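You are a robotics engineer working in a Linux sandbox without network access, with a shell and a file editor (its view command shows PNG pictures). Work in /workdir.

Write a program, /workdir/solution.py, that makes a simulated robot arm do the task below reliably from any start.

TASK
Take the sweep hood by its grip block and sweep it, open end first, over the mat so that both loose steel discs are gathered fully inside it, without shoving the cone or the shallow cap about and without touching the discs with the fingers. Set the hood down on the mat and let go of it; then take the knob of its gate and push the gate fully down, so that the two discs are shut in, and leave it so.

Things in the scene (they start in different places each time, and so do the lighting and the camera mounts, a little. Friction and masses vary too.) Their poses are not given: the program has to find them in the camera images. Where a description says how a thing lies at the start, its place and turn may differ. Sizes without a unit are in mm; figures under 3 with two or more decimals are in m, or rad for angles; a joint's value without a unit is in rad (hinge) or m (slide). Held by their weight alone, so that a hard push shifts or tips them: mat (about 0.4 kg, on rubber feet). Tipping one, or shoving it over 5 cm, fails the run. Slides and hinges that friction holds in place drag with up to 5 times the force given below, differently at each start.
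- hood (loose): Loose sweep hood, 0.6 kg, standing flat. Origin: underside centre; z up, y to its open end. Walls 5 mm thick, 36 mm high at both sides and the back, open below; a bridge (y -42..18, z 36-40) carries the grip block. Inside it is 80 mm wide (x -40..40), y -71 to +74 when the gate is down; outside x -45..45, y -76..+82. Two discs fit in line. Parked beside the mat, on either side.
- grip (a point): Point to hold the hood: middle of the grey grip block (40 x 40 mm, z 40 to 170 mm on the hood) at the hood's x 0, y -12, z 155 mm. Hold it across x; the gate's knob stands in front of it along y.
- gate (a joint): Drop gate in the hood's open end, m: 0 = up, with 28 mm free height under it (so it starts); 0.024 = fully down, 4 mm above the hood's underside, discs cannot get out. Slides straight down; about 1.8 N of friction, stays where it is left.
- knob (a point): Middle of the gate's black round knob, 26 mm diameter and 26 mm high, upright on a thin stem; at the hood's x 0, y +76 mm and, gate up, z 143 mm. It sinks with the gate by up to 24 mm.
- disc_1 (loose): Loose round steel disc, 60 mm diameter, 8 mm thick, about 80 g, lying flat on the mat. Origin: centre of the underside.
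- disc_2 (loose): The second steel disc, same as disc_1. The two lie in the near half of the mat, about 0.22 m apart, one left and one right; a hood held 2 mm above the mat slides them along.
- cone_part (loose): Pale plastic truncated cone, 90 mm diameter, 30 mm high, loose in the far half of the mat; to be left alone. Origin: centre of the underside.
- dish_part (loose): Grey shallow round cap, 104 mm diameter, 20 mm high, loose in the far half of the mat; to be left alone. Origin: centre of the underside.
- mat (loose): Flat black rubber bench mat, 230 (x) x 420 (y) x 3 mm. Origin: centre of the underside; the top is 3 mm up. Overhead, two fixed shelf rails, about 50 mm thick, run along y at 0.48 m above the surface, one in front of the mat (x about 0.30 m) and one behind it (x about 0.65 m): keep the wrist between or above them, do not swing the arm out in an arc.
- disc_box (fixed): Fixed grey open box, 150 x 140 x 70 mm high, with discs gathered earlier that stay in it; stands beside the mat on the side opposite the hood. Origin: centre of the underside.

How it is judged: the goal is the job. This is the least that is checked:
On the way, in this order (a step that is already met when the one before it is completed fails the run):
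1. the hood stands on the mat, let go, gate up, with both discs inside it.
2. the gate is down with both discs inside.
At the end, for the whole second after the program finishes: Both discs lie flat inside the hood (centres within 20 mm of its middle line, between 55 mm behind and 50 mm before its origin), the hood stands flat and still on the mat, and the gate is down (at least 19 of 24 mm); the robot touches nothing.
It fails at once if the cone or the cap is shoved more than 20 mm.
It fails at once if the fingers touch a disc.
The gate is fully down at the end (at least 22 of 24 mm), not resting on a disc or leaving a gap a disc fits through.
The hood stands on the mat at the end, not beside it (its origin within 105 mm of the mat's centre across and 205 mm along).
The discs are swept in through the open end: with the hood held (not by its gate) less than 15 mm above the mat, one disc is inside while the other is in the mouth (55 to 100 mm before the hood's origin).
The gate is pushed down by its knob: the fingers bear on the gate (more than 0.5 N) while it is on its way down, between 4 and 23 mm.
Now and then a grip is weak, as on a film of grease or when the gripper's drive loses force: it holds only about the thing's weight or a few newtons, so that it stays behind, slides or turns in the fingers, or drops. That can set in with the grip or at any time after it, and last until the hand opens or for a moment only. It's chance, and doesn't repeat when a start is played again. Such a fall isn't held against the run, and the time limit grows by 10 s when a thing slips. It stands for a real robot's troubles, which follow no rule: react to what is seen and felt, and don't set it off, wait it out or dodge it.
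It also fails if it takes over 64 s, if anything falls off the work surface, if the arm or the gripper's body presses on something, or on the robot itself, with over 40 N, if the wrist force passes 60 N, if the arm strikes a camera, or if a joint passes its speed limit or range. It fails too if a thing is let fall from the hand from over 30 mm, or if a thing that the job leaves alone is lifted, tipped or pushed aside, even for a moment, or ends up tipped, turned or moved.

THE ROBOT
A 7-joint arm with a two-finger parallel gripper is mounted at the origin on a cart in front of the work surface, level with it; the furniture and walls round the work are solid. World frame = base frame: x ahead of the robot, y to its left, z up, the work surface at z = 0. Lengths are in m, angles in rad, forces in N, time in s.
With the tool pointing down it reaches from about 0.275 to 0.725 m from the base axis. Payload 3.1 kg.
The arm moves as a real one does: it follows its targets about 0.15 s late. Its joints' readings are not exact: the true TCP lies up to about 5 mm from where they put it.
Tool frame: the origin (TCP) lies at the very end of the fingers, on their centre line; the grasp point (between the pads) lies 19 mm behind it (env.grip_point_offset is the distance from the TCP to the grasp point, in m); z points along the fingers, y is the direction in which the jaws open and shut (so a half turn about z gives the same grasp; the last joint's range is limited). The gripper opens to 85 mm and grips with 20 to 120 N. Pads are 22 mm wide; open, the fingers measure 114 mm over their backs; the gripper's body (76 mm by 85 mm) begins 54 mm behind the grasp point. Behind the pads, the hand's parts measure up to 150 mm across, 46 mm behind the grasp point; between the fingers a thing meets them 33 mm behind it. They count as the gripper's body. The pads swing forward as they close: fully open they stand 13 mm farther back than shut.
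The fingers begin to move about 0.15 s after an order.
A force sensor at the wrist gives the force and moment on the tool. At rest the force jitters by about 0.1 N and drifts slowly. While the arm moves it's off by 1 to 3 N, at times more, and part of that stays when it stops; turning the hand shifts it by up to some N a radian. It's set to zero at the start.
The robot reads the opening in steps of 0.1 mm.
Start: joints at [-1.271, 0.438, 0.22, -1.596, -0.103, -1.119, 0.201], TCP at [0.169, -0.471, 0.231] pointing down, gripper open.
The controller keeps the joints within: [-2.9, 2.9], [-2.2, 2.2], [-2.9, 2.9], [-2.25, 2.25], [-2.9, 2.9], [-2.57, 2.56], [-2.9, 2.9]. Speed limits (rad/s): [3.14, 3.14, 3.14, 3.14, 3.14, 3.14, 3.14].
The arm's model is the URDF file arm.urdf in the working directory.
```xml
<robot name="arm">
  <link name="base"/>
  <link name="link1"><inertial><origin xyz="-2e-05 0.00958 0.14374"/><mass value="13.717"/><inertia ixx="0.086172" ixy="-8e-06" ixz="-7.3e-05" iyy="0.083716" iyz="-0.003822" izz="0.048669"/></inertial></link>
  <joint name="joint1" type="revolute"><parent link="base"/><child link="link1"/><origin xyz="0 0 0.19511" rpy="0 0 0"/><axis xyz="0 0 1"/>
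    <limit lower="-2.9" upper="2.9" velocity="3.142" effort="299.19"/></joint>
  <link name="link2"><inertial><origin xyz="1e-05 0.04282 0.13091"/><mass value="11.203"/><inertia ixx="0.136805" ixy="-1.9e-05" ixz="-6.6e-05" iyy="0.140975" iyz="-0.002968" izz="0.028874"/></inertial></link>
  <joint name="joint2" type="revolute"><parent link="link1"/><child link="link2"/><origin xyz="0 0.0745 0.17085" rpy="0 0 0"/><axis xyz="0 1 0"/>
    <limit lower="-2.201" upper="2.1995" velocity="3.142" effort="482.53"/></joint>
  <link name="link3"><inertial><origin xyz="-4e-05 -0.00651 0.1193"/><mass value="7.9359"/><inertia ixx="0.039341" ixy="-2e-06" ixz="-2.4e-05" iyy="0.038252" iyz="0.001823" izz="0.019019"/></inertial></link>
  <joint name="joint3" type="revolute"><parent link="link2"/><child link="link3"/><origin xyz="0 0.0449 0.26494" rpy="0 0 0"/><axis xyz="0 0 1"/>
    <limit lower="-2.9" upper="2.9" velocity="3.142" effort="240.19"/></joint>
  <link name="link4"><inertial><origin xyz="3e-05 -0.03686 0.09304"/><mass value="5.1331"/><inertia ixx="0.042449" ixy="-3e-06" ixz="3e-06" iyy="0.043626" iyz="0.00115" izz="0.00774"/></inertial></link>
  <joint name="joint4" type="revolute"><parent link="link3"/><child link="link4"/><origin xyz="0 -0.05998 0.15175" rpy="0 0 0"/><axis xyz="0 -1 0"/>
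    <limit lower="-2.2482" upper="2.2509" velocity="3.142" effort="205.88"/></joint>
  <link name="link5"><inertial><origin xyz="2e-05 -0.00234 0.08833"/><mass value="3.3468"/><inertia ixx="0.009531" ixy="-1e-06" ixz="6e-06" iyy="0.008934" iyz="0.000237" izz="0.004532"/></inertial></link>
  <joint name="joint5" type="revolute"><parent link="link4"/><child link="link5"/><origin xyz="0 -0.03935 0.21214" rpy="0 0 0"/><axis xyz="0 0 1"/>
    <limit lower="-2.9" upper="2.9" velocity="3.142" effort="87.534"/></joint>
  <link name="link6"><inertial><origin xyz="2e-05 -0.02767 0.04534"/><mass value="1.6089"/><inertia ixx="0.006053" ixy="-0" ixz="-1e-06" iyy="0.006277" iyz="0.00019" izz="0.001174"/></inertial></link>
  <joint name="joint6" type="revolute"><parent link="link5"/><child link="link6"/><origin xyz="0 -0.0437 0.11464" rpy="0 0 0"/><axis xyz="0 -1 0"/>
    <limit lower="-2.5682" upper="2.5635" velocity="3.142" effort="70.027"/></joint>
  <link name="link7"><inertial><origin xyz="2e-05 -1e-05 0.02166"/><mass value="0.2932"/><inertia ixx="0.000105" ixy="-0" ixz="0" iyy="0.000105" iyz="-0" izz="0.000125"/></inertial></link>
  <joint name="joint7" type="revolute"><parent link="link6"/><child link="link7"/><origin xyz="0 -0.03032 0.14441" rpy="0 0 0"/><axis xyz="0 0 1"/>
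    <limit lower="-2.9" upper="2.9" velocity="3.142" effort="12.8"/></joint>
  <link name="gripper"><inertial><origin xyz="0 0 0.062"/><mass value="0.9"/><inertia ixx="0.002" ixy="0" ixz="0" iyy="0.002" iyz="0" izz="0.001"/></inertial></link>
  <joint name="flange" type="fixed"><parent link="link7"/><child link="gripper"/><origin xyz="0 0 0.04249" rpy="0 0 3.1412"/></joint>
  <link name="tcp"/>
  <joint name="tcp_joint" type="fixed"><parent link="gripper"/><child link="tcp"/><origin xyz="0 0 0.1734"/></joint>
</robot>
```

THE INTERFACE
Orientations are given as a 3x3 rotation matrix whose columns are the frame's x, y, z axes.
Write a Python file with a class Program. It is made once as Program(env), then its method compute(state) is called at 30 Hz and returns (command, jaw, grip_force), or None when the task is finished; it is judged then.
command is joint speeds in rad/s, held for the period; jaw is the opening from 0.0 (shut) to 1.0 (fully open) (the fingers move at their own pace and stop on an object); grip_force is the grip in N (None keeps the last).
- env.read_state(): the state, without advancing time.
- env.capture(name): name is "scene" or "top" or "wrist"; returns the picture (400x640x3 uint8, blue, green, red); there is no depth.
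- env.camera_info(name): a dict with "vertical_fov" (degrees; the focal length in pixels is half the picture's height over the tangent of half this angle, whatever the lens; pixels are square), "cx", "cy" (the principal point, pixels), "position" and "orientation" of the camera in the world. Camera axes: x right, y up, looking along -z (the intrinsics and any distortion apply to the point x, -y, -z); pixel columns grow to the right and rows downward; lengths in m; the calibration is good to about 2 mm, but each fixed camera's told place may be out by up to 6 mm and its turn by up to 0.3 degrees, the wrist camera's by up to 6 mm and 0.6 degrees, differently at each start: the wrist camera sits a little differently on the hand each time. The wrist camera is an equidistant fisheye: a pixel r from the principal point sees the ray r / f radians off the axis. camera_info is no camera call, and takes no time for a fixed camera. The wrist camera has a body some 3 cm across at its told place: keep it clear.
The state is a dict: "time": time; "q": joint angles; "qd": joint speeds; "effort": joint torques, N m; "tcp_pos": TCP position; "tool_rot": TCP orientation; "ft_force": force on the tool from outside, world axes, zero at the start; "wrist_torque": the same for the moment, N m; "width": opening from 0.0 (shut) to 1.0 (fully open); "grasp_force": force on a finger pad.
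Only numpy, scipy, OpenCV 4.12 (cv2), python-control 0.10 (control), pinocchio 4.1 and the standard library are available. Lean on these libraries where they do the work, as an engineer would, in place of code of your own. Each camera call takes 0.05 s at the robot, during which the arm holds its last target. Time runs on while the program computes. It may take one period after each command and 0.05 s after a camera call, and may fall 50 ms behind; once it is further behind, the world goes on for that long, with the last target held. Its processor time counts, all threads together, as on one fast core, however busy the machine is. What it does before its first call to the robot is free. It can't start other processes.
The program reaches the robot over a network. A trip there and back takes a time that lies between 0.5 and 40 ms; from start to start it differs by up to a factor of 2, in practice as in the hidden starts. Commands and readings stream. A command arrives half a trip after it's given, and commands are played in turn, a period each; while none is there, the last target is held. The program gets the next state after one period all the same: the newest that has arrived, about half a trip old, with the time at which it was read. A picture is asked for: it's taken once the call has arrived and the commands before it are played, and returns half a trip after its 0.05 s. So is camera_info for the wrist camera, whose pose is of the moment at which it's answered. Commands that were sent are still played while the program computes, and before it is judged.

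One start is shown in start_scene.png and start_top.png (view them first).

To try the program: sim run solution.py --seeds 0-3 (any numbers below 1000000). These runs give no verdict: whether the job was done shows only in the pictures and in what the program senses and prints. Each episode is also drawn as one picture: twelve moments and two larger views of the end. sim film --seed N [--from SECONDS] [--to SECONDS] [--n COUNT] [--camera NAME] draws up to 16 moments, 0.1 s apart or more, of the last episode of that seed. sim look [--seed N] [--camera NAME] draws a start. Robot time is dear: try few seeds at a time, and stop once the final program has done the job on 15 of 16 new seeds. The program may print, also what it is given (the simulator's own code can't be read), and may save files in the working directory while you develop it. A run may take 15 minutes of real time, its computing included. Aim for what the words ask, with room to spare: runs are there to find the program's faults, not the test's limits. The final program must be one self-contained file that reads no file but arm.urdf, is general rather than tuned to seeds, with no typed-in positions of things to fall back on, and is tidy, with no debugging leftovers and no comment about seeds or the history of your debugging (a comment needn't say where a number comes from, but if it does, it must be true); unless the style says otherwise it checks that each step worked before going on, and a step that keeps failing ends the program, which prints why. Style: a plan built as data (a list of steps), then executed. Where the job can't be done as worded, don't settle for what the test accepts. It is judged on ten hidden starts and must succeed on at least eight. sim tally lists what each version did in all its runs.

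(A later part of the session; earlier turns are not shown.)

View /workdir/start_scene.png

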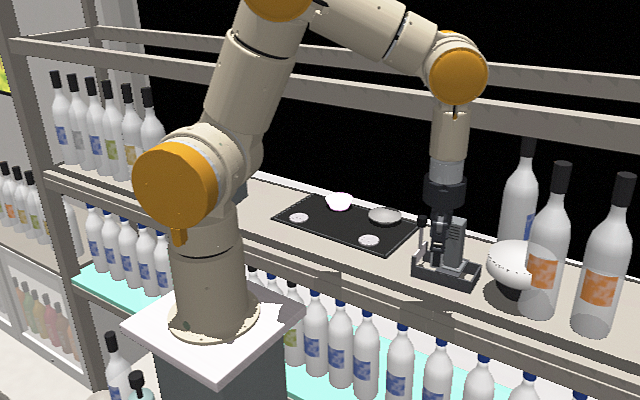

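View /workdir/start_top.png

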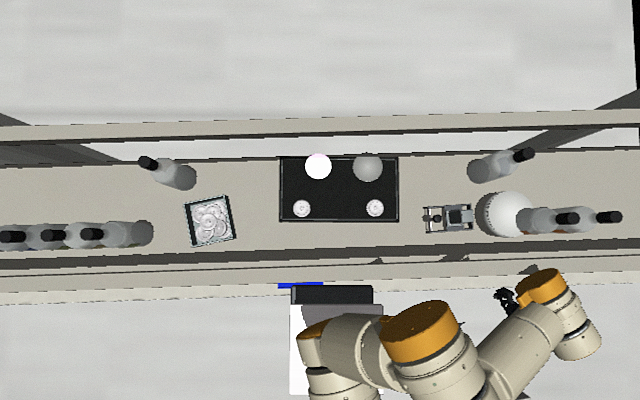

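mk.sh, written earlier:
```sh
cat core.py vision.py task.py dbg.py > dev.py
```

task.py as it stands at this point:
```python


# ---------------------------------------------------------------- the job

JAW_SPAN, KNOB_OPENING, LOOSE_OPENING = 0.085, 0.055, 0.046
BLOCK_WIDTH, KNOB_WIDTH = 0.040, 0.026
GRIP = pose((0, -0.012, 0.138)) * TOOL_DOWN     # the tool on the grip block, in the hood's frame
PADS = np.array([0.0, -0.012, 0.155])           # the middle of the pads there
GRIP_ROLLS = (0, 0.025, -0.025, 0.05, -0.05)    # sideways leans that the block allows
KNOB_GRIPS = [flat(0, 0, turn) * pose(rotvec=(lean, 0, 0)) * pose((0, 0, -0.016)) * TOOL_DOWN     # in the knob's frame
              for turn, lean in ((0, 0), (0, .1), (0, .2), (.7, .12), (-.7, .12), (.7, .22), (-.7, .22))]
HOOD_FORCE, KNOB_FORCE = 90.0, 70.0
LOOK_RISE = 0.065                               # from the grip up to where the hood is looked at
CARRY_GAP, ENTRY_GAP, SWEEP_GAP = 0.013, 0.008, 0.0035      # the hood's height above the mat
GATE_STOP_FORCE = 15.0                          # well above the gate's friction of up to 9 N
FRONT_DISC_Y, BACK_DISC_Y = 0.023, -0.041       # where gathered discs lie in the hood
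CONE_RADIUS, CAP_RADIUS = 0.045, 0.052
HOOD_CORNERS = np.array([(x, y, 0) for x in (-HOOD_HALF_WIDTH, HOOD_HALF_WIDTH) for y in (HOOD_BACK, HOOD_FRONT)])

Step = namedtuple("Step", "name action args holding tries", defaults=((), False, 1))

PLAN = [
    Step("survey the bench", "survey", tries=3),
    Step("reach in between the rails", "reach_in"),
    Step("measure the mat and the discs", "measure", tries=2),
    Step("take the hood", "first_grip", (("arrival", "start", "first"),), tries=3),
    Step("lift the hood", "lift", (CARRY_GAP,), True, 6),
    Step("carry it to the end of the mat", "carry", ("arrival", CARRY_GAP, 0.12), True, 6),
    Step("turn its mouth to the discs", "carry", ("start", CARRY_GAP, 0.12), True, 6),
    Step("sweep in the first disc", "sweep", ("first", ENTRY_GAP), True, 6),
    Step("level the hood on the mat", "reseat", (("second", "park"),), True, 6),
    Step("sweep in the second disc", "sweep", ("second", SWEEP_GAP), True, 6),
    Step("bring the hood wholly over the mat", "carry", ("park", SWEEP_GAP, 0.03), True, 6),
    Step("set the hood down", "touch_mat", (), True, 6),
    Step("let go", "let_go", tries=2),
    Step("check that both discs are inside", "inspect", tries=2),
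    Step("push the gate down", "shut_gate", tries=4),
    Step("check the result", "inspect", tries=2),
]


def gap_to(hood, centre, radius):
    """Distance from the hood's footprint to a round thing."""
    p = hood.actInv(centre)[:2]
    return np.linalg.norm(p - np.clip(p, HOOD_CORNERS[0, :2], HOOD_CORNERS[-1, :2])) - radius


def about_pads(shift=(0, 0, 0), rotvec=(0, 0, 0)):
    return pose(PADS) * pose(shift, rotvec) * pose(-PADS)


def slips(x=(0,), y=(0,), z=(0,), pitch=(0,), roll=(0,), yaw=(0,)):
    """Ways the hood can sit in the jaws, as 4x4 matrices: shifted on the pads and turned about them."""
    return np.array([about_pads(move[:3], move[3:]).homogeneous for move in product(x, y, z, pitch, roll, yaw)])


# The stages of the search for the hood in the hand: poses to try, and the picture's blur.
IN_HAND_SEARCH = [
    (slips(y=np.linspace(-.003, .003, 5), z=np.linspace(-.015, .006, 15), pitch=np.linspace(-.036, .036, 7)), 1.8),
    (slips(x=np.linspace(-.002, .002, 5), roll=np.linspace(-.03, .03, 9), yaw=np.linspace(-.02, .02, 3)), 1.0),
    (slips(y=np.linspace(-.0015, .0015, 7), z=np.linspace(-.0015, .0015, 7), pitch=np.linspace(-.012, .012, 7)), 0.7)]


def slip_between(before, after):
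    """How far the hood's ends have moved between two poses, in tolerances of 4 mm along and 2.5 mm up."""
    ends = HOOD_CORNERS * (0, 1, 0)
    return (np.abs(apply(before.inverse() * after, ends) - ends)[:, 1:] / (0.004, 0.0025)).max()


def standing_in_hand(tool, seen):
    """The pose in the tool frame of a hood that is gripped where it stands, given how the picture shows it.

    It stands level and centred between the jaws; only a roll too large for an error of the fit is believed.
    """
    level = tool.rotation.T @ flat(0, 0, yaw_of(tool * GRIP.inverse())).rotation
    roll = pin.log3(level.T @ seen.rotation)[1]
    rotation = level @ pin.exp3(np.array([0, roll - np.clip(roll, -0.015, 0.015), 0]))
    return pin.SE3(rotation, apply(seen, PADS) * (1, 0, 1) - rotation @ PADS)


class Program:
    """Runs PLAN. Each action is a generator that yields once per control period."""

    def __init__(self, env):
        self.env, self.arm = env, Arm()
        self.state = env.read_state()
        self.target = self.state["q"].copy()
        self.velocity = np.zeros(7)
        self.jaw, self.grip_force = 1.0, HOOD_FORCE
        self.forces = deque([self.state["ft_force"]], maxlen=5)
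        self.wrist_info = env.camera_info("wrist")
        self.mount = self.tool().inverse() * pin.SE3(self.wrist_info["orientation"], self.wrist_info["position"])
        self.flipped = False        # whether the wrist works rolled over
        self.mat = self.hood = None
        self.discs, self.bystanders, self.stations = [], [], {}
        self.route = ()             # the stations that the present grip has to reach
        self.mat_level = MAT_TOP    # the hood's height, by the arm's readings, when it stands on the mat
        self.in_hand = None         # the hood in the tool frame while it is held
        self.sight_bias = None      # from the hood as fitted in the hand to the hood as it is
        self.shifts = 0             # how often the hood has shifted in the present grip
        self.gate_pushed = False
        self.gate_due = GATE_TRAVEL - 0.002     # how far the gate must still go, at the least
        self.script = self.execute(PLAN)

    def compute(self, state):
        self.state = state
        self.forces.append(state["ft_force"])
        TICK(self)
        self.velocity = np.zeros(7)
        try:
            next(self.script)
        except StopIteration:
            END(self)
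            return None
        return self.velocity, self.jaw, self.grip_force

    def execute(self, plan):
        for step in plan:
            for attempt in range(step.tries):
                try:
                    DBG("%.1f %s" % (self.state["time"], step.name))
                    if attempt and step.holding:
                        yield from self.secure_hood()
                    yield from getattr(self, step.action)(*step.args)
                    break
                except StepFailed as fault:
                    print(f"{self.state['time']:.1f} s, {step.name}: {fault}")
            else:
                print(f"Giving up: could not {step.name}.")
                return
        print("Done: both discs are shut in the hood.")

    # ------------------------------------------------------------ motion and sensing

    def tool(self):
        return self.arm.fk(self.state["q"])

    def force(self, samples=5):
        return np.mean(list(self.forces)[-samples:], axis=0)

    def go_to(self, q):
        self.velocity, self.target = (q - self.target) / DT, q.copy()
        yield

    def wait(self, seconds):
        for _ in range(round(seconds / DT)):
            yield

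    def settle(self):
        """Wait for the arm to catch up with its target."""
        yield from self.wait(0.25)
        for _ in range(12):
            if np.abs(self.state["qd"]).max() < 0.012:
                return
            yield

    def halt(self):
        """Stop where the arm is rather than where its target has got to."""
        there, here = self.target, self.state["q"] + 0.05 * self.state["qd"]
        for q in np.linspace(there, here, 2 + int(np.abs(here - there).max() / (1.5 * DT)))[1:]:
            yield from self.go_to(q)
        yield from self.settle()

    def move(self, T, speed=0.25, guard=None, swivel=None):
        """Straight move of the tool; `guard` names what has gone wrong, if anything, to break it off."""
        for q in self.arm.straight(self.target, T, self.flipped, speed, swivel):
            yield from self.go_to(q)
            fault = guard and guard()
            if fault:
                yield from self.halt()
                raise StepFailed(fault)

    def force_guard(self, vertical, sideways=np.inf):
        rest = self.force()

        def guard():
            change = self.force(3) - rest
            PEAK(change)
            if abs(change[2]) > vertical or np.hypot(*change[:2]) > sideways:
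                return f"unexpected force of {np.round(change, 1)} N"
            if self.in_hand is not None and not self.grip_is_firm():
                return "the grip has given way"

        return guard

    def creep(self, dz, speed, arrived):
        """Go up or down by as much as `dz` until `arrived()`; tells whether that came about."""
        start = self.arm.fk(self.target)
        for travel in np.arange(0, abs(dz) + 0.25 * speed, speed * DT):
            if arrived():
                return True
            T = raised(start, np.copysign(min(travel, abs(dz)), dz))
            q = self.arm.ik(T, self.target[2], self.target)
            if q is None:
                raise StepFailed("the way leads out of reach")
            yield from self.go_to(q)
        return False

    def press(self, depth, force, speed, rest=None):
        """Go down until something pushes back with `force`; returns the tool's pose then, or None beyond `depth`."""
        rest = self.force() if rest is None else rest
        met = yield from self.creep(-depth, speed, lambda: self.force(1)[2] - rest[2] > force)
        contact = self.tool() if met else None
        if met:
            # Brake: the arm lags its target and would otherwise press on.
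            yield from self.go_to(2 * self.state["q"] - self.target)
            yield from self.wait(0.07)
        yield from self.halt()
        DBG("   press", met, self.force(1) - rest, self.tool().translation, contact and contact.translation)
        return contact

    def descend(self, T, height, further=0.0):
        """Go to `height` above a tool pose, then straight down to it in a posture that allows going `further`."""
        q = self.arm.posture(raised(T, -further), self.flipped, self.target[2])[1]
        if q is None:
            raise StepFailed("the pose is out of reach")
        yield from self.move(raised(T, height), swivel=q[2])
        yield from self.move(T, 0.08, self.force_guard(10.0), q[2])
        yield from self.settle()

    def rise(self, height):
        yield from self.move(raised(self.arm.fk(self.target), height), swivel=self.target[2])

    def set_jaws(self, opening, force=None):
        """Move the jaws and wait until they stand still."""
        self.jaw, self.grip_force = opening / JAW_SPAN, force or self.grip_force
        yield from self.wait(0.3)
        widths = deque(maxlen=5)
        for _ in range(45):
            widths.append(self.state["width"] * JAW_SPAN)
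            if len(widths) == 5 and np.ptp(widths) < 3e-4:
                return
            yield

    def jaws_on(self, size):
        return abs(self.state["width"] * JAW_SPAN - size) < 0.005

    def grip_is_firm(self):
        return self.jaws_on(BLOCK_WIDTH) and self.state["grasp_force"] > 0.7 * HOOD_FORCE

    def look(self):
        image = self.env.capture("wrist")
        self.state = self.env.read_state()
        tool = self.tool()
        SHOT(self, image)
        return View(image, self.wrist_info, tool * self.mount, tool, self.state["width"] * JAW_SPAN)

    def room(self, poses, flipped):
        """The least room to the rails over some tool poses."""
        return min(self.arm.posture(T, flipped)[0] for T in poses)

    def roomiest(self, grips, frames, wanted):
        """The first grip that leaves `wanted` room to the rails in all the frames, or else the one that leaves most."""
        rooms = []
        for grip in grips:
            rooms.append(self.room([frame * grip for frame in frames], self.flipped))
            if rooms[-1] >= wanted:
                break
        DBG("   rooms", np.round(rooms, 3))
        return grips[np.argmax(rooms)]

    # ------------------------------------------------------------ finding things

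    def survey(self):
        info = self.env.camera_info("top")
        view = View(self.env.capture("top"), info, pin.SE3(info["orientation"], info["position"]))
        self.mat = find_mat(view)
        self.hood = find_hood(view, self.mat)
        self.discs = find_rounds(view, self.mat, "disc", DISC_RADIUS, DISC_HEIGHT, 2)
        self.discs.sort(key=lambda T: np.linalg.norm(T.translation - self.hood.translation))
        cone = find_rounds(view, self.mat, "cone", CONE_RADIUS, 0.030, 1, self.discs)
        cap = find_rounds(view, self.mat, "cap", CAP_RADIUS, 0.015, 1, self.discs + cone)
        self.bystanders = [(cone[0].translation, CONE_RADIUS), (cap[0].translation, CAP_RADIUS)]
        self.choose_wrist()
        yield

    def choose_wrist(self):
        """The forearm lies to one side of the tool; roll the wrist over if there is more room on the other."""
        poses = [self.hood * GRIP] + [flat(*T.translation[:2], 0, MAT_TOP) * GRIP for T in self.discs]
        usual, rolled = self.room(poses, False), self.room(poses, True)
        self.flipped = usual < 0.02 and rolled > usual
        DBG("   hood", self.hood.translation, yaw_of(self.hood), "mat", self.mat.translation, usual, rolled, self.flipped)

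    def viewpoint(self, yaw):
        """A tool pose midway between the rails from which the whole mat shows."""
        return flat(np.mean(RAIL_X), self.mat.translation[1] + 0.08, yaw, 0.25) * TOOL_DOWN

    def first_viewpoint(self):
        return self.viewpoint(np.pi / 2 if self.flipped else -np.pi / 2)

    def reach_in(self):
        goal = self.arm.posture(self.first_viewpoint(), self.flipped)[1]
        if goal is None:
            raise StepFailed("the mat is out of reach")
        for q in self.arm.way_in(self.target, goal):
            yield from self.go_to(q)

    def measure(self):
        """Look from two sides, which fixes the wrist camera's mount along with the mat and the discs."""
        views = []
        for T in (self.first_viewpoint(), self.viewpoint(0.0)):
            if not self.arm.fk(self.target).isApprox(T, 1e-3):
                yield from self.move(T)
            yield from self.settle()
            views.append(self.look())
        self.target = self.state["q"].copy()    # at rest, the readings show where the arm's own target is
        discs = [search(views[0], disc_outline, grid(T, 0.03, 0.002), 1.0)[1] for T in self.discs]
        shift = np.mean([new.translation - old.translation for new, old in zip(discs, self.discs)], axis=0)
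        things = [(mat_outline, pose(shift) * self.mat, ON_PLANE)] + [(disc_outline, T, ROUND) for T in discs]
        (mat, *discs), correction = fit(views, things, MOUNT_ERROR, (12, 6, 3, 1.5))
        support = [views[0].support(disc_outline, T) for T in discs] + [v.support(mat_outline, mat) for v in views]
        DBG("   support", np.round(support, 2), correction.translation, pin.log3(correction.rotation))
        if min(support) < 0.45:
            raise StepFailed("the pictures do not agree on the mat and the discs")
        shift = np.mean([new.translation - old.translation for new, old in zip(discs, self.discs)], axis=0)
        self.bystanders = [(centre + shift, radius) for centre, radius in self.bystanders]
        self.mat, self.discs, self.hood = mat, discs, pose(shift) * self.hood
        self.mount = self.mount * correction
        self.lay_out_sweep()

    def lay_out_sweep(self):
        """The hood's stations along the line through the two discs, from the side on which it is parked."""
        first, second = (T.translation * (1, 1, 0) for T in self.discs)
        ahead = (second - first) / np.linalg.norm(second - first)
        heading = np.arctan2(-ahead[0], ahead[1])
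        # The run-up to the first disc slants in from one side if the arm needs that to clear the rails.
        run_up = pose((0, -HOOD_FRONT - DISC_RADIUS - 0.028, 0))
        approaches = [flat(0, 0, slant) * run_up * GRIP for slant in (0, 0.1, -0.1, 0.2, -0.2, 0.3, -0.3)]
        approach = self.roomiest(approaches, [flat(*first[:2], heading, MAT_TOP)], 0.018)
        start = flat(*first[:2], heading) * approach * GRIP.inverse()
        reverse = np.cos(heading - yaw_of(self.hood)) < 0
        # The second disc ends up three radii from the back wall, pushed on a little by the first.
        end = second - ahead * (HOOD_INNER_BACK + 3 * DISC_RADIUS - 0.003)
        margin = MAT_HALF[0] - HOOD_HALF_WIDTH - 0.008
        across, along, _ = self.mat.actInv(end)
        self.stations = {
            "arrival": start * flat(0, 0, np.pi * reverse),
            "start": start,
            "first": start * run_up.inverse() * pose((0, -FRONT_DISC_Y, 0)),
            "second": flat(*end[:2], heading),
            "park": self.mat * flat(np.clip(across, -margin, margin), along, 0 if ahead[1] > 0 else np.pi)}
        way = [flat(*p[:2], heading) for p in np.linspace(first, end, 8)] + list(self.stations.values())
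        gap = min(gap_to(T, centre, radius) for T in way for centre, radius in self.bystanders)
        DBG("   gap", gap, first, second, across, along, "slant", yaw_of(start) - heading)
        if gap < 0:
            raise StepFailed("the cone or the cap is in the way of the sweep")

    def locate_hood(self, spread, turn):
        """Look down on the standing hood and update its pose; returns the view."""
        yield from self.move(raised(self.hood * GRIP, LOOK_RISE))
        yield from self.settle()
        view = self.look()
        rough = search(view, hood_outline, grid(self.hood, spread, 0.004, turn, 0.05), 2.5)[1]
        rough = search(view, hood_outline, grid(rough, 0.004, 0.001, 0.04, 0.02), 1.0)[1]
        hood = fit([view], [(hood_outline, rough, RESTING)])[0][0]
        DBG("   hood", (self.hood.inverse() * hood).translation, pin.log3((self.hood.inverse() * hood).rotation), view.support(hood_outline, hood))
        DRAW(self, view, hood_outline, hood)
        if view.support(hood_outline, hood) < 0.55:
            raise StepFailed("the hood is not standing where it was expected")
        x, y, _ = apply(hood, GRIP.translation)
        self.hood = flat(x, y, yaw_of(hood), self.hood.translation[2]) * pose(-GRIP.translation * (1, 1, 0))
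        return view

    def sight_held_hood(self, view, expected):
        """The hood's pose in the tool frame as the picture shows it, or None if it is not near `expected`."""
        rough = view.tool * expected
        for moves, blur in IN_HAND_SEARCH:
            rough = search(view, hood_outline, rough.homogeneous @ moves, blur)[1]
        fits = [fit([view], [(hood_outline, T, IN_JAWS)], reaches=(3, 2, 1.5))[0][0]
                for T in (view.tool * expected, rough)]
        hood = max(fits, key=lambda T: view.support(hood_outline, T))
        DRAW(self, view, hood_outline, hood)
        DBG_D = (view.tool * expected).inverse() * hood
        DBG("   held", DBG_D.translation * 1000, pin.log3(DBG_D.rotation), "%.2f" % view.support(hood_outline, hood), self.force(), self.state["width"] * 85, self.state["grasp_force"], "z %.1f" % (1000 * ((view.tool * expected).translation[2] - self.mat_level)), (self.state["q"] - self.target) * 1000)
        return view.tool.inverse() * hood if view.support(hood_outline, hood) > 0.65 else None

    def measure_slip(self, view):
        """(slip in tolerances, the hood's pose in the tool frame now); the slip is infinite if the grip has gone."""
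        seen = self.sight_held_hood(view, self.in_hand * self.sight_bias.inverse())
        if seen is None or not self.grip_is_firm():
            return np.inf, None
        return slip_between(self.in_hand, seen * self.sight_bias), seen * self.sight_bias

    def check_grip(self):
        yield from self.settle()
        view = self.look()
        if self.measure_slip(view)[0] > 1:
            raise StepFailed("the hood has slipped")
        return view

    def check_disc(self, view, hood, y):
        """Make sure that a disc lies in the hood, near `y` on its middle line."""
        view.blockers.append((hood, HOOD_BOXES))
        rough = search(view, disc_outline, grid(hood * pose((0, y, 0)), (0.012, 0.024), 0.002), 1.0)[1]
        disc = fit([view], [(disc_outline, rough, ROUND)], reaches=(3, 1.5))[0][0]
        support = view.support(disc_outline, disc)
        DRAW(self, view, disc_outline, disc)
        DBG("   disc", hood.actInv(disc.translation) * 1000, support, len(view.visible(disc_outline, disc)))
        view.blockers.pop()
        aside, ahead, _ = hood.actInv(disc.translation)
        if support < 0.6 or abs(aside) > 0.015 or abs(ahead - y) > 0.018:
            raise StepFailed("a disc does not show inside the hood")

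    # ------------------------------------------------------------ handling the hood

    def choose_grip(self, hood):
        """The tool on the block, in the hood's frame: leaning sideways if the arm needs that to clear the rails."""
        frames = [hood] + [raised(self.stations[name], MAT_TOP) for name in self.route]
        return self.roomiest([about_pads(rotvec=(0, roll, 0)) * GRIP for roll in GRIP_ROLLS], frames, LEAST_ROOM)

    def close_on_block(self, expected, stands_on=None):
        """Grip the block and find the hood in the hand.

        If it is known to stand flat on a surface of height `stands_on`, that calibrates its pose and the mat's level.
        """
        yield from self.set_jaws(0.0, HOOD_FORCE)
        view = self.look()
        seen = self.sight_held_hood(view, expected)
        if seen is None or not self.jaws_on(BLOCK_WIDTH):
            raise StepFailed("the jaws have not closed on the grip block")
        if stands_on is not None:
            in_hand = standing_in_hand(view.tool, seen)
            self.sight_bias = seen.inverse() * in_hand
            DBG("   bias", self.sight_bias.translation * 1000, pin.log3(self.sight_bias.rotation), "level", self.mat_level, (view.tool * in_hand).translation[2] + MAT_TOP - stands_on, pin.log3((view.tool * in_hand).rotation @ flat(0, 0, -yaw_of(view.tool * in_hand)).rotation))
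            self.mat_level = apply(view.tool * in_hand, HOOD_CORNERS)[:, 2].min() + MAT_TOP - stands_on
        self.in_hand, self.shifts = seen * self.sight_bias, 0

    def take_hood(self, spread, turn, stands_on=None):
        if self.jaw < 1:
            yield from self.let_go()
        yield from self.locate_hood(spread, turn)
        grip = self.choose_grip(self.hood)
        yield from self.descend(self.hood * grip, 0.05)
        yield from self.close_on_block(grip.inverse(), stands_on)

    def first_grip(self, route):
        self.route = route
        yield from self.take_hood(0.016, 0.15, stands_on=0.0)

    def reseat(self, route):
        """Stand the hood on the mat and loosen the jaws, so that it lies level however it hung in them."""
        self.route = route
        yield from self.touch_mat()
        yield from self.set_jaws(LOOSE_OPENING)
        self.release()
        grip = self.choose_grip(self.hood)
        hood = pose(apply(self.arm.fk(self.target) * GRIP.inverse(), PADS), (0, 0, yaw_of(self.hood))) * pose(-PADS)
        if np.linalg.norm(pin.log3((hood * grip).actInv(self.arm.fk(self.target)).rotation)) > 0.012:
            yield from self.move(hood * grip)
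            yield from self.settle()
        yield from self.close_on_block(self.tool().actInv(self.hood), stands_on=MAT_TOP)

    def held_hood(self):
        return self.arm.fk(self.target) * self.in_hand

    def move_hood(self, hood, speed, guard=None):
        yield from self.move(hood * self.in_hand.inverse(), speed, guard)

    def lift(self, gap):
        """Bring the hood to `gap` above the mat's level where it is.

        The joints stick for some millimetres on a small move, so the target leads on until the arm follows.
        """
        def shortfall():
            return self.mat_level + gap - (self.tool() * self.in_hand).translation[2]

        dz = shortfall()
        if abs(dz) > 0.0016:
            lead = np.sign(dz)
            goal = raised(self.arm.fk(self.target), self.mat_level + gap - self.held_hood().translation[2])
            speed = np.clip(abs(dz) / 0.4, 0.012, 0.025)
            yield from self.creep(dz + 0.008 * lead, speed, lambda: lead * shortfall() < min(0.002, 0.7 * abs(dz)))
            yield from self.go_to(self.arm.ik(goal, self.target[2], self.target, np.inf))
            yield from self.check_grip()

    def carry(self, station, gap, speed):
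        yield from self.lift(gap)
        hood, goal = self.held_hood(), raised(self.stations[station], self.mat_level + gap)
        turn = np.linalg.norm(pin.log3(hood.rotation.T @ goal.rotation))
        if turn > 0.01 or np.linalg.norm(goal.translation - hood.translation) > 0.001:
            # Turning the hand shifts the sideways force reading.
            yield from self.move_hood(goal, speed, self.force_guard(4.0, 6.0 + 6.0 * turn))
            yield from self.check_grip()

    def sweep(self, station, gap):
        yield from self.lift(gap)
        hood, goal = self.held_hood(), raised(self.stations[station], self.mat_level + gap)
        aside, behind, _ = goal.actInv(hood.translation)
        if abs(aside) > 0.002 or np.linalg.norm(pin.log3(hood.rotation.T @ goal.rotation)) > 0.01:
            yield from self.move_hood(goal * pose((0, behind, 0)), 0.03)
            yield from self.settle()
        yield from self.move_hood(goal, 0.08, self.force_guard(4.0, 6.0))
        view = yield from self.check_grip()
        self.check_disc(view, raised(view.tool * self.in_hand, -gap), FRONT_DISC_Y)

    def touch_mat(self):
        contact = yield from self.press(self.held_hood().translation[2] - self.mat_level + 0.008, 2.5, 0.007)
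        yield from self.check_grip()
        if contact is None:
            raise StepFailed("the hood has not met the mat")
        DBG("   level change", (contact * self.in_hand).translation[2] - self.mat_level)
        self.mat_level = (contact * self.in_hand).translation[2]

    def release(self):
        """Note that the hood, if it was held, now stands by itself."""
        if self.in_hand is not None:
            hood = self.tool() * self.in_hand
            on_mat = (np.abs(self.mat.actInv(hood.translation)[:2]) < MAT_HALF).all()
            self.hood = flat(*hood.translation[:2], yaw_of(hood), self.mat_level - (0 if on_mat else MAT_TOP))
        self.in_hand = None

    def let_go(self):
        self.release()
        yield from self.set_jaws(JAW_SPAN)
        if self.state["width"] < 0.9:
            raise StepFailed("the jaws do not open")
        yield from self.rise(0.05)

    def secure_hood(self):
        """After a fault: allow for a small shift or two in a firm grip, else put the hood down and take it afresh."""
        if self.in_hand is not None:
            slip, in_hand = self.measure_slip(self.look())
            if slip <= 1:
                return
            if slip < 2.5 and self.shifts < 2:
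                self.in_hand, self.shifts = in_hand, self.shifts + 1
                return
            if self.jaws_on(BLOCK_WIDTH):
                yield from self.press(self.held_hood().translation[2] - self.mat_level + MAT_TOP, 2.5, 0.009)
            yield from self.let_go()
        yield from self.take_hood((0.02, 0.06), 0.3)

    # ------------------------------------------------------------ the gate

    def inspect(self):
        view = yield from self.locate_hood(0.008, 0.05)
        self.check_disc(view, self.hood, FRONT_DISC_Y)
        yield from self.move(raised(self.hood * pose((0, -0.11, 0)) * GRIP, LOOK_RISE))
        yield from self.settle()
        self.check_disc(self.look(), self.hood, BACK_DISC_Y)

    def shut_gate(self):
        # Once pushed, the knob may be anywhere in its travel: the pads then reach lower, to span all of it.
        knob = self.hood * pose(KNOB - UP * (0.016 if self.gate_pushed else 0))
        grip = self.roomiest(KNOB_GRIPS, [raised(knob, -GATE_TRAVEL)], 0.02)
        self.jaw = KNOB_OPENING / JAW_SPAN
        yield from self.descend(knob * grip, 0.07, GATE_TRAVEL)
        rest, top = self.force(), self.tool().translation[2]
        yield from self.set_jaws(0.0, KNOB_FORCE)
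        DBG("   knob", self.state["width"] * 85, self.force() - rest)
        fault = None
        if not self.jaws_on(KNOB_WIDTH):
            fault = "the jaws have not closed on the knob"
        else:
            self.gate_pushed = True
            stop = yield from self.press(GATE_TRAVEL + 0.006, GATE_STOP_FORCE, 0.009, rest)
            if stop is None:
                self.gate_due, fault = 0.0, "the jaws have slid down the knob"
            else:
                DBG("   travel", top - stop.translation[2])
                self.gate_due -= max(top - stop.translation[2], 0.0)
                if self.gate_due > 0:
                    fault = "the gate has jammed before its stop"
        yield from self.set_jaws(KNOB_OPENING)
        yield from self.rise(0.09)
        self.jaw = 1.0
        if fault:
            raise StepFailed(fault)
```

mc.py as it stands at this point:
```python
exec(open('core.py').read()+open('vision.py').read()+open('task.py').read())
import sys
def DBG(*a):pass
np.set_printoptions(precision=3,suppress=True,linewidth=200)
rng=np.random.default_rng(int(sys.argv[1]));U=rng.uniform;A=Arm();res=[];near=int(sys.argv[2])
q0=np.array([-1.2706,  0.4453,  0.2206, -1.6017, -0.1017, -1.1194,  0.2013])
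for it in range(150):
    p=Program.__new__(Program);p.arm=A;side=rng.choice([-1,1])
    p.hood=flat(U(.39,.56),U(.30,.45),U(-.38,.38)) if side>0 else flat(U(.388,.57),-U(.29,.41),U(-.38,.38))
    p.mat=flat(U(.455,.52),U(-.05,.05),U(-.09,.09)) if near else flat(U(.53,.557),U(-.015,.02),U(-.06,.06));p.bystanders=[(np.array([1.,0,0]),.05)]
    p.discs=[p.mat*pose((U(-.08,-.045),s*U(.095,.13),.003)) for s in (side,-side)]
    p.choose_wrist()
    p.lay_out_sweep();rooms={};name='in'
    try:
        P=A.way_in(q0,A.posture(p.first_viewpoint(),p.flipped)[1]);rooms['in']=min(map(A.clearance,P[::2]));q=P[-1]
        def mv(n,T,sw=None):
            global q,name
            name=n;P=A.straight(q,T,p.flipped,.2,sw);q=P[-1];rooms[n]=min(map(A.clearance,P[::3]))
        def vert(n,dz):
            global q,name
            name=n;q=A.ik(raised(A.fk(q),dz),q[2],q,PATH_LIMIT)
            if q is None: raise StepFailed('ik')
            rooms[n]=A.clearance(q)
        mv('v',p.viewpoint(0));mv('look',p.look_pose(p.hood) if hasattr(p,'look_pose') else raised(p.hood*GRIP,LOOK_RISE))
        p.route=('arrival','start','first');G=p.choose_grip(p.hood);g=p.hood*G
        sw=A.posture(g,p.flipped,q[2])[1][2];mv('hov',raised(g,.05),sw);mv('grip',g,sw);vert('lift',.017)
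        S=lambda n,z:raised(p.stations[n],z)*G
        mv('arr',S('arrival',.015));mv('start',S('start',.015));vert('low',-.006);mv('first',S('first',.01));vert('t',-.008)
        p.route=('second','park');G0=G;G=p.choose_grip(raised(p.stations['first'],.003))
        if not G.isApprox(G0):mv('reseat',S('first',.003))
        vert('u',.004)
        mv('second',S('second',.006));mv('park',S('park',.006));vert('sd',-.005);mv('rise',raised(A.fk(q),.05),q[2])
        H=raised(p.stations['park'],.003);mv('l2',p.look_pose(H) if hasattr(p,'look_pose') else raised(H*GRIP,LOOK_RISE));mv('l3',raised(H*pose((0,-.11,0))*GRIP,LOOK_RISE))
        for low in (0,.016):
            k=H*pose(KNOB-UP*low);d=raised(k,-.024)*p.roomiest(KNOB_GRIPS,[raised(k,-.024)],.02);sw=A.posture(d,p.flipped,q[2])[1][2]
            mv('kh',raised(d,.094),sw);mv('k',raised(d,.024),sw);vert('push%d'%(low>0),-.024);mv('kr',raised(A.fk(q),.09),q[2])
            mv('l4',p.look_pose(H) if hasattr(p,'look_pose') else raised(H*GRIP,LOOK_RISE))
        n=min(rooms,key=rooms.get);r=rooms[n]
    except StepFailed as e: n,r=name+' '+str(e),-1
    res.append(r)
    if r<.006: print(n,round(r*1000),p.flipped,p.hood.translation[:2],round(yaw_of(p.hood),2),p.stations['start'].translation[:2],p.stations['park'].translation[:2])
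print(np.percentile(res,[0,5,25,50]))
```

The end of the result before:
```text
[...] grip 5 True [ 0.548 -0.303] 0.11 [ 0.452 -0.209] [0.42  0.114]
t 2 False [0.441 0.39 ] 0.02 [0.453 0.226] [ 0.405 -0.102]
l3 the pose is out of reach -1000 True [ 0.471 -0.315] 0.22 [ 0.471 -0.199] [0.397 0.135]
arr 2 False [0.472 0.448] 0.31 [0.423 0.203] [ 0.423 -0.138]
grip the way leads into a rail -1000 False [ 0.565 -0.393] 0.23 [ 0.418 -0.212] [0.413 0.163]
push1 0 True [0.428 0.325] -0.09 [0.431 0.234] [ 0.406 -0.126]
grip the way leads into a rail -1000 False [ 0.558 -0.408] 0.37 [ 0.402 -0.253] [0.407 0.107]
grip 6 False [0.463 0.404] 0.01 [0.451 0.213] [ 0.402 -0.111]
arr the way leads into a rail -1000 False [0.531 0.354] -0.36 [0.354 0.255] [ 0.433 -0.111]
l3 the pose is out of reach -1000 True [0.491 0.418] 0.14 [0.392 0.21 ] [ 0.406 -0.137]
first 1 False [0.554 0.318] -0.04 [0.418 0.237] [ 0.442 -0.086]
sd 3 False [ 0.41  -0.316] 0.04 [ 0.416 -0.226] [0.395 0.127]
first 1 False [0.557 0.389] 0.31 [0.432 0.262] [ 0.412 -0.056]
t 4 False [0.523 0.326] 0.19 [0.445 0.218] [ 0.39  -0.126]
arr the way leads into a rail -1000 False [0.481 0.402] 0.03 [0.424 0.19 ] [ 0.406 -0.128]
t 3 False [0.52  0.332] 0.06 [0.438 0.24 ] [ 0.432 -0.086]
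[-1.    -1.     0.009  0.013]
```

```bash
cd /workdir && python3 - <<'E'
s=open('task.py').read()
def rep(a,b):
    global s
    assert s.count(a)==1,(s.count(a),a)
    s=s.replace(a,b)
rep('''GRIP_ROLLS = (0, 0.025, -0.025, 0.05, -0.05)    # sideways leans that the block allows
''','''GRIP_LEANS = sorted(product((0, .15, -.15), (0, .025, -.025, .05, -.05), [0]),     # pitch and roll, the mildest first
                    key=lambda lean: abs(lean[0]) + 4 * abs(lean[1]))
''')
rep("leaning sideways if the arm","leaning if the arm")
rep("[about_pads(rotvec=(0, roll, 0)) * GRIP for roll in GRIP_ROLLS]","[about_pads(rotvec=lean) * GRIP for lean in GRIP_LEANS]")
rep("self.flipped = usual < 0.02 and rolled > usual","self.flipped = self.hood.translation[1] > 0 and usual < 0.02 and rolled > usual")
rep('''roll the wrist over if there is more room on the other."""''','''on the left, rolling the wrist over may give it more room."""''')
rep('''        yield from self.move(raised(self.hood * pose((0, -0.11, 0)) * GRIP, LOOK_RISE))
''','''        behind = raised(self.hood * pose((0, -0.11, 0)) * GRIP, LOOK_RISE)
        yield from self.move(pose((max(NEAREST_LOOK - behind.translation[0], 0), 0, 0)) * behind)
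''')
rep('''CARRY_GAP, ENTRY_GAP, SWEEP_GAP =''','''NEAREST_LOOK = 0.42                             # straight ahead, the elbow can hardly fold to look from a lesser x
CARRY_GAP, ENTRY_GAP, SWEEP_GAP =''')
open('task.py','w').write(s)
s=open('mc.py').read()
rep("mv('l3',raised(H*pose((0,-.11,0))*GRIP,LOOK_RISE))","b=raised(H*pose((0,-.11,0))*GRIP,LOOK_RISE);mv('l3',pose((max(NEAREST_LOOK-b.translation[0],0),0,0))*b)")
open('mc.py','w').write(s)
E
python3 mc.py 1 0 > a.txt & python3 mc.py 2 1 > b.txt; wait; cat a.txt b.txt; sh mk.sh; sim run dev.py --seeds 200,207 > o.txt; cut -c1-200 o.txt | grep -v " move "
```

```text
grip 3 False [ 0.564 -0.409] -0.35 [ 0.51  -0.243] [0.493 0.114]
start the way leads into a rail -1000 False [0.543 0.448] -0.13 [0.474 0.284] [ 0.485 -0.067]
[-1.     0.013  0.017  0.021]
push1 1 True [0.423 0.382] -0.16 [0.397 0.188] [ 0.407 -0.149]
first the way leads into a rail -1000 False [0.544 0.341] 0.16 [0.417 0.21 ] [ 0.413 -0.141]
t 6 False [0.542 0.337] -0.02 [0.438 0.228] [ 0.418 -0.12 ]
t 1 False [0.515 0.393] 0.14 [0.433 0.234] [ 0.408 -0.092]
start the way leads into a rail -1000 False [0.441 0.39 ] 0.02 [0.453 0.226] [ 0.405 -0.102]
arr 2 False [0.472 0.448] 0.31 [0.423 0.203] [ 0.423 -0.138]
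push1 0 True [0.428 0.325] -0.09 [0.431 0.234] [ 0.406 -0.126]
look 6 False [ 0.558 -0.408] 0.37 [ 0.402 -0.253] [0.407 0.107]
arr the way leads into a rail -1000 False [0.531 0.354] -0.36 [0.354 0.255] [ 0.433 -0.111]
push1 2 True [0.491 0.418] 0.14 [0.392 0.21 ] [ 0.406 -0.137]
first 1 False [0.554 0.318] -0.04 [0.418 0.237] [ 0.442 -0.086]
first 1 False [0.557 0.389] 0.31 [0.432 0.262] [ 0.412 -0.056]
start the way leads into a rail -1000 False [0.449 0.365] 0.24 [0.465 0.215] [ 0.407 -0.137]
reseat 3 False [0.481 0.402] 0.03 [0.424 0.19 ] [ 0.406 -0.128]
[-1.     0.001  0.011  0.014]
seed 200: ran (41.53 s, 2.12 s of it while the program computed)
  peaks (forces smoothed over 0.04 s; joint_speed as a share of its limit): {'wrist_N': 23.53, 'joint_speed': 0.68}
  printed:
    0.0 survey the bench
       hood [ 0.5774 -0.3555  0.    ] -0.06000000000000001 mat [ 0.5434 -0.0029  0.    ] -0.0010102907054346036 -0.01590044285534646 False
    0.4 reach in between the rails
    3.6 measure the mat and the discs
       support [0.86 1.   0.92 0.88] [ 0.0009 -0.0032  0.0047] [ 0.002  -0.0038 -0.0005]
       rooms [0.034]
       gap 0.03295373550300288 [ 0.4758 -0.1135  0.    ] [0.4987 0.1179 0.    ] -0.05046003798601216 0.10051263368626648 slant -1.3877787807814457e-17
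    5.9 take the hood
       hood [0.0022 0.0002 0.0013] [-0.002   0.0052 -0.0173] 0.9819277108433735
       rooms [-0.    -0.007  0.004 -0.015  0.007 -0.013  0.008 -0.012 -0.01   0.003  0.009 -0.015 -0.005 -0.003  0.012]
       peak [0.8 1.8 1.1]
       held [ 0.0698  0.0712 -0.4392] [ 0.0013  0.0026 -0.001 ] 0.91 [ 0.1491  0.3135 10.3217] 38.689929742388756 92.28232302702963 z -1.8 [ 0.2659 -1.1959  0.6222  0.7077 -1.809   0.2308 -0.5297]
       bias [-0.406   0.1554 -0.0106] [ 0.001  -0.0006  0.0048] level 0.003 0.0037609065708968633 [ 0.  0. -0.]
    10.8 lift the hood
       held [ 0.4522 -0.5674 -0.3392] [-0.002  -0.0022 -0.    ] 0.88 [ 0.4924 -0.7873 -6.2729] 38.57745901639344 90.17972415313125 z 14.1 [-0.3751 -1.3336  0.1145  1.4768  1.9065 -2.0378 -1.9243]
    12.2 carry it to the end of the mat
       peak [-1.5 -1.2  0.9]
       held [ 0.4829 -0.3021  0.5106] [-0.0008 -0.0026  0.0003] 0.89 [ 0.4048 -0.7711 -6.0554] 38.57745901639344 90.22511794231832 z 13.1 [-1.2827 -0.1505  1.0462  0.1873 -0.6623  0.0844  0.0667]
    13.9 turn its mouth to the discs
    13.9 sweep in the first disc
       held [ 0.4813 -0.3305  0.4412] [-0.0007 -0.0024  0.0003] 0.90 [ 0.4441 -1.0361 -5.8927] 38.57745901639344 90.21757302805781 z 7.5 [ 0.1434  0.3305 -0.1302 -1.3344  0.2024  2.4392  0.0044]
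       peak [-1.   0.8 -1. ]
       held [ 0.4008 -0.5126  0.5674] [-0.0031 -0.0017  0.0013] 0.91 [ 0.2446 -0.715  -5.8591] 38.57745901639344 90.23595811799169 z 7.9 [-0.8737  0.2631 -0.0863 -0.1687 -0.3538  0.5439 -0.4425]
       disc [-2.7797 24.6751  0.    ] 1.0 15
    16.9 level the hood on the mat
       press True [-0.3348  1.6064  7.9841] [ 0.4732 -0.1508  0.144 ] [ 0.473  -0.1507  0.1442]
       held [ 0.0876 -0.4075  0.4401] [-0.0006 -0.0003  0.0016] 0.90 [-0.1144  0.9381  2.0465] 38.57745901639344 92.7555400505662 z 1.6 [ 0.1436 -0.1876  0.0049 -0.1184  0.0547  0.0138  0.0582]
       level change 0.0017648956619641196
       rooms [0.042]
       held [-1.1979 -0.2479 -0.7297] [-0.0062  0.0141 -0.0024] 0.89 [1.7272 0.858  5.1827] 38.464988290398125 90.23617029190063 z 0.6 [ 0.4079 -0.0619 -0.035   0.5487 -0.4329  0.7753  0.0769]
       bias [0.3496 0.8884 0.0625] [ 0.0058 -0.0123  0.0054] level 0.005525802232860977 0.0054890909938681 [-0. -0.  0.]
    20.8 sweep in the second disc
       held [ 0.1199 -0.3018 -0.0318] [-0.0022 -0.0003 -0.0009] 0.88 [ 0.2492 -0.202  -6.2012] 38.464988290398125 90.72036266326904 z 4.4 [-0.4098 -1.0527 -0.0129  1.666   1.0006 -3.3719 -1.3776]
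       peak [ 1.  -1.7  1.4]
       held [ 0.2008 -0.6176 -0.3744] [-0.003  -0.0012  0.0013] 0.90 [ 0.1862 -1.7339 -6.5484] 38.464988290398125 90.760338306427 z 3.3 [-0.2903  0.1311 -0.2138 -0.3456 -0.2297  0.1869 -0.4161]
       disc [ 0.7653 16.8733 -0.    ] 1.0 19
    25.4 bring the hood wholly over the mat
       peak [-0.6  0.2 -0.1]
       held [ 0.2262 -0.6608 -0.2716] [-0.0033 -0.0013  0.0015] 0.89 [ 0.0741 -1.3378 -6.0373] 38.464988290398125 90.89905142784119 z 3.3 [ 0.4419  0.1769  0.347  -0.2633 -0.1743  0.3347 -0.0162]
    26.2 set the hood down
       press True [ 0.6886 -2.7047  8.9096] [0.4981 0.0901 0.1439] [0.498  0.0905 0.1442]
       held [ 0.102   0.158  -0.2014] [ 0.0019 -0.0015  0.0035] 0.91 [ 0.7814 -3.71    2.5978] 38.464988290398125 91.87095522880554 z -0.1 [ 0.098  -0.0338  0.0872  0.0166 -0.3175 -0.0518  0.0399]
       level change 0.00026537608179564003
    27.8 let go
    29.1 check that both discs are inside
       hood [-0.0002 -0.0008 -0.001 ] [-0.0026  0.0046 -0.0067] 0.9516616314199395
       disc [-0.0872 18.1308  0.    ] 1.0 19
       disc [ -6.0886 -40.3141   0.    ] 1.0 17
    31.0 push the gate down
       rooms [0.03]
       peak [-0.9 -2.  -1.1]
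       knob 23.843793911007023 [1.8896 0.3313 2.8821]
       press True [ 0.9321  1.9469 23.2747] [0.502  0.1776 0.1088] [0.5019 0.1775 0.109 ]
       travel 0.024266996988829642
    38.1 check the result
       hood [-0.001  -0.0005 -0.0016] [-0.0023  0.0051 -0.003 ] 0.9335347432024169
       disc [ 0.1815 18.3183  0.    ] 1.0 19
       disc [ -5.5621 -40.0225   0.    ] 1.0 17
    Done: both discs are shut in the hood.
    id a4f224
seed 207: ran (50.22 s, 2.44 s of it while the program computed)
  peaks (forces smoothed over 0.04 s; joint_speed as a share of its limit): {'wrist_N': 26.47, 'joint_speed': 0.7}
  printed:
    0.0 survey the bench
       hood [0.3989 0.3968 0.    ] -0.12 mat [ 0.4658 -0.0334  0.    ] -0.014299997718142478 -0.0065778558677597534 True
    0.4 reach in between the rails
    4.4 measure the mat and the discs
       support [1.   0.75 0.86 0.9 ] [ 0.0023 -0.0056  0.0012] [-0.0012 -0.0047 -0.0004]
       rooms [0.047]
       gap 0.0332885889027082 [0.4128 0.0713 0.    ] [ 0.3929 -0.1562  0.    ] -0.05596208603035184 -0.11497503291461773 slant 0.0
    6.6 take the hood
       hood [ 0.0079 -0.0009  0.0012] [-0.0081 -0.0002 -0.035 ] 0.9510703363914373
       rooms [0.031]
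       peak [-0.7  0.6 -1.9]
       held [-0.6767 -1.2209 -0.0449] [-0.0084  0.0068 -0.0051] 0.90 [-1.3498  1.2777  4.5709] 38.57745901639344 93.2383131980896 z -2.6 [-0.2749 -0.5412  0.2084  0.3796 -0.1108 -0.633   0.2073]
       bias [0.5202 1.1272 0.0916] [ 0.0073 -0.0059  0.0051] level 0.003 0.0033950020004146183 [0. 0. 0.]
    10.8 lift the hood
       held [ 0.0679 -5.242  -4.191 ] [-0.0321  0.0072 -0.0051] 0.91 [-2.48    1.7807 -6.9184] 38.24004683840749 91.54966235160828 z 14.2 [ 2.0258 -2.3925 -0.0282  0.3295  2.2298  2.0356 -1.1142]
    12.1 s, lift the hood: the hood has slipped
    12.1 lift the hood
       held [ 0.1008 -5.2321 -4.1416] [-0.0324  0.007  -0.0039] 0.89 [-2.48    1.7807 -6.9184] 38.24004683840749 91.54769539833069 z 14.3 [ 1.7102 -2.4862  0.0695  0.3975  2.2669  1.9724 -1.1153]
       press True [-0.2697 -1.4287  7.1001] [0.4041 0.3866 0.1444] [0.4039 0.3863 0.1449]
       hood [-0.0001 -0.0044  0.0003] [-0.0085  0.0013 -0.0026] 0.9518072289156626
       rooms [0.031]
       peak [-0.6  1.1 -1.6]
       held [-0.6746 -0.8507 -0.2506] [-0.01    0.0066 -0.0065] 0.90 [-1.2685  1.32    4.6052] 38.464988290398125 93.70414853096008 z -2.7 [-0.2889 -0.5784 -0.3039  0.4539  0.0479 -0.6706  0.1573]
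       held [-0.119   0.1148 -0.0044] [ 0.0005  0.008  -0.0002] 0.91 [-2.4522  1.2923 -6.5969] 38.464988290398125 91.99377536773682 z 14.2 [ 2.0809 -2.6573 -0.6121  0.4558  2.4909  2.2504 -1.3211]
    19.8 carry it to the end of the mat
       peak [-1.4  1.8 -1.5]
       held [-0.1801  0.2332  0.0208] [ 0.0014  0.0086 -0.0006] 0.90 [-2.7165  1.4367 -6.6138] 38.464988290398125 91.97548627853394 z 12.8 [ 1.1438  0.3763  0.0444 -0.0298 -0.199  -0.112   0.3127]
    21.8 turn its mouth to the discs
       peak [ 2.1 -3.5 -1.1]
       held [ 0.0599  0.2627 -1.0125] [ 0.006  -0.0004  0.0124] 0.90 [-0.5944 -0.7755 -6.7263] 38.464988290398125 91.93006753921509 z 12.9 [-0.7082 -0.5269 -0.0453 -1.0525  0.7698 -1.0533  0.2461]
    24.9 sweep in the first disc
       held [ 0.0029  0.3362 -1.3269] [ 0.0081 -0.0008  0.0115] 0.91 [-0.5269 -0.847  -6.7258] 38.464988290398125 91.93454146385193 z 8.0 [-0.0442  0.6235 -0.1127  1.3456 -0.1419  0.6113  0.0144]
       peak [-0.8  1.5 -0.7]
       held [ 0.0683  0.2291 -0.4952] [ 0.0031 -0.0012  0.0054] 0.86 [-0.8318 -0.6811 -6.5163] 38.464988290398125 91.92988157272339 z 7.8 [ 0.7876  0.3034  0.3819 -0.1127 -0.0623 -0.1452  0.2215]
       disc [-0.8605 24.2089 -0.    ] 1.0 23
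    27.8 level the hood on the mat
       press True [0.1946 1.1362 9.2236] [0.4163 0.1067 0.1428] [0.4161 0.1062 0.1431]
       held [ 0.2667  1.3437 -0.2953] [ 0.0099 -0.0033  0.0038] 0.87 [-0.5721  0.6472  2.8678] 38.464988290398125 93.17503809928894 z 1.2 [-0.2047 -0.3605 -0.3194  0.0356  0.1087  0.1599  0.4363]
       level change 0.0016103944710408424
       rooms [-0.002 -0.004  0.001  0.012]
       held [ 0.2848  0.0448 -2.6411] [ 0.0101 -0.0026  0.0004] 0.88 [ 0.9514 -1.8243  5.6647] 38.57745901639344 91.18502140045166 z 0.6 [-0.6595 -0.0899  0.3079  0.3452 -0.4882  0.0894 -0.4709]
       bias [ 0.027  -1.7417 -0.1252] [-0.0112  0.0011 -0.0007] level 0.005005396471455453 0.002814547428127756 [ 0. -0. -0.]
    31.6 sweep in the second disc
       held [-0.1617 -0.0781  0.5443] [-0.0032  0.0005 -0.0007] 0.88 [-0.9632 -0.2076 -6.5725] 38.464988290398125 90.96858859062195 z 4.3 [ 1.2934 -1.4142  0.1644  0.061   2.1665  1.4842 -0.8792]
       peak [1.4 1.1 0.8]
       held [-0.0883 -0.3048  1.588 ] [-0.0083  0.012   0.0004] 0.86 [-0.6604  0.8528 -6.794 ] 38.464988290398125 91.0505747795105 z 3.5 [ 0.3172  0.028  -0.0671 -0.5296  0.0005 -0.2647  0.1881]
       disc [-1.5535 19.8157 -0.    ] 1.0 19
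    36.0 bring the hood wholly over the mat
       peak [-0.2  1.   0.5]
       held [ 0.0581 -0.2068  0.7614] [-0.0055  0.0036  0.0004] 0.89 [-0.8207 -0.063  -6.9017] 38.464988290398125 91.0281765460968 z 3.3 [-0.7335  1.1582  0.5264 -0.3496 -0.8279  0.8207 -0.2637]
    36.9 set the hood down
       press True [ 0.2369 -2.9349 19.1476] [ 0.3964 -0.1322  0.1429] [ 0.3962 -0.1319  0.1432]
       held [ 0.2319 -0.5919  0.8106] [-0.0075  0.0019 -0.0014] 0.87 [-0.5739 -2.8454 12.2299] 38.464988290398125 93.52630734443665 z 0.1 [ 0.1702 -0.2432 -0.0932 -0.1781 -0.1916 -0.0681  0.1032]
       level change 0.00021837441913575336
    38.4 let go
    39.8 check that both discs are inside
       hood [-0.0001  0.0003  0.0008] [-0.002  -0.0056  0.0038] 0.9516616314199395
       disc [-0.1645 21.4517  0.    ] 1.0 21
       disc [  3.2187 -37.0304   0.    ] 1.0 17
    41.9 push the gate down
       rooms [-0.014 -0.014 -0.012 -0.014 -0.012 -0.014  0.001]
       peak [-0.7  1.3  1.1]
       knob 23.95626463700234 [-0.2649  0.9821  3.7846]
       press True [-2.8035  3.4659 26.2066] [ 0.3847 -0.2202  0.1062] [ 0.3848 -0.22    0.1064]
       travel 0.02445587650080458
    48.7 s, push the gate down: the way leads into a rail
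    48.7 push the gate down
       rooms [-0.013 -0.013 -0.014 -0.015 -0.014 -0.013 -0.004]
    48.7 s, push the gate down: the way leads into a rail
    48.7 push the gate down
       rooms [-0.013 -0.013 -0.014 -0.015 -0.014 -0.013 -0.004]
    48.7 s, push the gate down: the way leads into a rail
    48.7 push the gate down
       rooms [-0.013 -0.013 -0.014 -0.015 -0.014 -0.013 -0.004]
    48.7 s, push the gate down: the way leads into a rail
    Giving up: could not push the gate down.
    id b0775c
seed 200 drawn, picture: /workdir/pics/film_60_200.png
seed 207 drawn, picture: /workdir/pics/film_60_207.png
2 run
```

```bash
cd /workdir && cat > t9.py <<'E'
exec(open('core.py').read()+open('vision.py').read()+open('task.py').read())
np.set_printoptions(precision=2,suppress=True,linewidth=220)
A=Arm()
def per(q):
    sk=A.skin;o=[]
    for s in sk: A.skin=[s];o.append(round(A.clearance(q)*1000))
    A.skin=sk;return o[:7]
for x,y,yaw,fl in((.396,-.145,np.pi,1),(.415,-.145,np.pi,1),(.415,-.145,np.pi,0),(.396,.13,0,0),(.415,.13,0,0)):
  k=flat(x,y,yaw,.003)*pose(KNOB-UP*.024);print(x,y,fl)
  for turn in (-1.,-.7,-.35,0,.35,.7,1.):
    o=[]
    for lean in (-.35,-.22,0,.12,.22,.35):
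        r,q=A.posture(k*flat(0,0,turn)*pose(rotvec=(lean,0,0))*pose((0,0,-.016))*TOOL_DOWN,fl);o.append('%3.0f(%d)'%(r*1000,np.argmin(per(q))) if q is not None else '  -   ')
    print('%5.2f'%turn,*o)
E
python3 t9.py
```

```text
0.396 -0.145 1
-1.00 -15(4) -15(4) -13(3) -10(3)   3(2)  20(2)
-0.70 -16(4) -16(4) -13(3) -11(3)   2(2)  20(2)
-0.35 -14(3) -14(3) -13(3) -12(3)  -3(3)   9(2)
 0.00 -14(3) -12(3) -13(3) -14(3) -11(3)  -2(3)
 0.35 -14(2) -11(2) -13(3) -15(4) -15(4) -15(3)
 0.70 -13(2) -16(2) -13(3) -14(3) -14(3) -14(3)
 1.00 -14(2) -15(2) -13(3) -14(3) -15(4)   -   
0.415 -0.145 1
-1.00 -14(4) -16(4) -15(3)  -3(3)  12(2)  19(0)
-0.70 -15(4) -14(3) -15(3)  -4(3)  10(2)  26(0)
-0.35 -15(3) -14(3) -15(3)  -7(3)   4(2)  16(2)
 0.00 -13(2) -14(3) -15(3) -11(3)  -3(3)   4(3)
 0.35 -14(2) -14(3) -15(3) -15(3) -12(3) -10(3)
 0.70 -13(2) -14(2) -15(3) -14(3) -15(3) -16(3)
 1.00 -14(2) -14(2) -15(3) -14(3) -15(3) -14(4)
0.415 -0.145 0
-1.00 -15(3) -16(4)  24(2)  27(2)  29(0)  28(0)
-0.70 -15(3) -12(4)  24(2)  26(2)  27(2)  26(2)
-0.35  -4(3)   8(4)  24(2)  22(2)  18(2)  11(2)
 0.00  10(0)  18(2)  24(2)  15(2)   4(2) -14(3)
 0.35  15(2)  22(0)  24(2)   9(2)  -5(3) -14(3)
 0.70  16(0)  24(2)  24(2)   6(3) -10(3) -16(3)
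 1.00  16(0)  26(0)  24(2)  -0(3) -15(3) -15(4)
0.396 0.13 0
-1.00  30(2)   6(2) -15(3) -16(3) -16(3) -16(4)
-0.70  19(4)  -6(3) -15(3) -14(4) -16(3) -15(3)
-0.35 -13(2) -15(3) -15(3) -15(4) -13(3) -14(3)
 0.00 -13(2) -15(4) -15(3) -10(3)  -5(3)   3(3)
 0.35 -13(3) -15(3) -15(3)  -6(3)   6(3)  18(2)
 0.70 -16(3) -15(3) -15(3)  -2(3)  11(2)  29(2)
 1.00 -15(4) -15(3) -15(3)   0(3)  14(2)  35(2)
0.415 0.13 0
-1.00  31(2)  23(2) -13(3) -15(3) -14(3) -14(3)
-0.70  29(2)   9(2) -13(3) -15(3) -16(3) -14(3)
-0.35   5(4) -10(3) -13(3) -11(3)  -8(3)  -6(3)
 0.00 -13(2) -15(3) -13(3)  -3(3)   3(3)  10(3)
 0.35 -13(3) -14(3) -13(3)   3(3)  12(2)  26(2)
 0.70 -15(3) -16(4) -13(3)   6(2)  21(2)  37(2)
 1.00 -15(4) -15(4) -13(3)   7(2)  25(2)  43(2)
```

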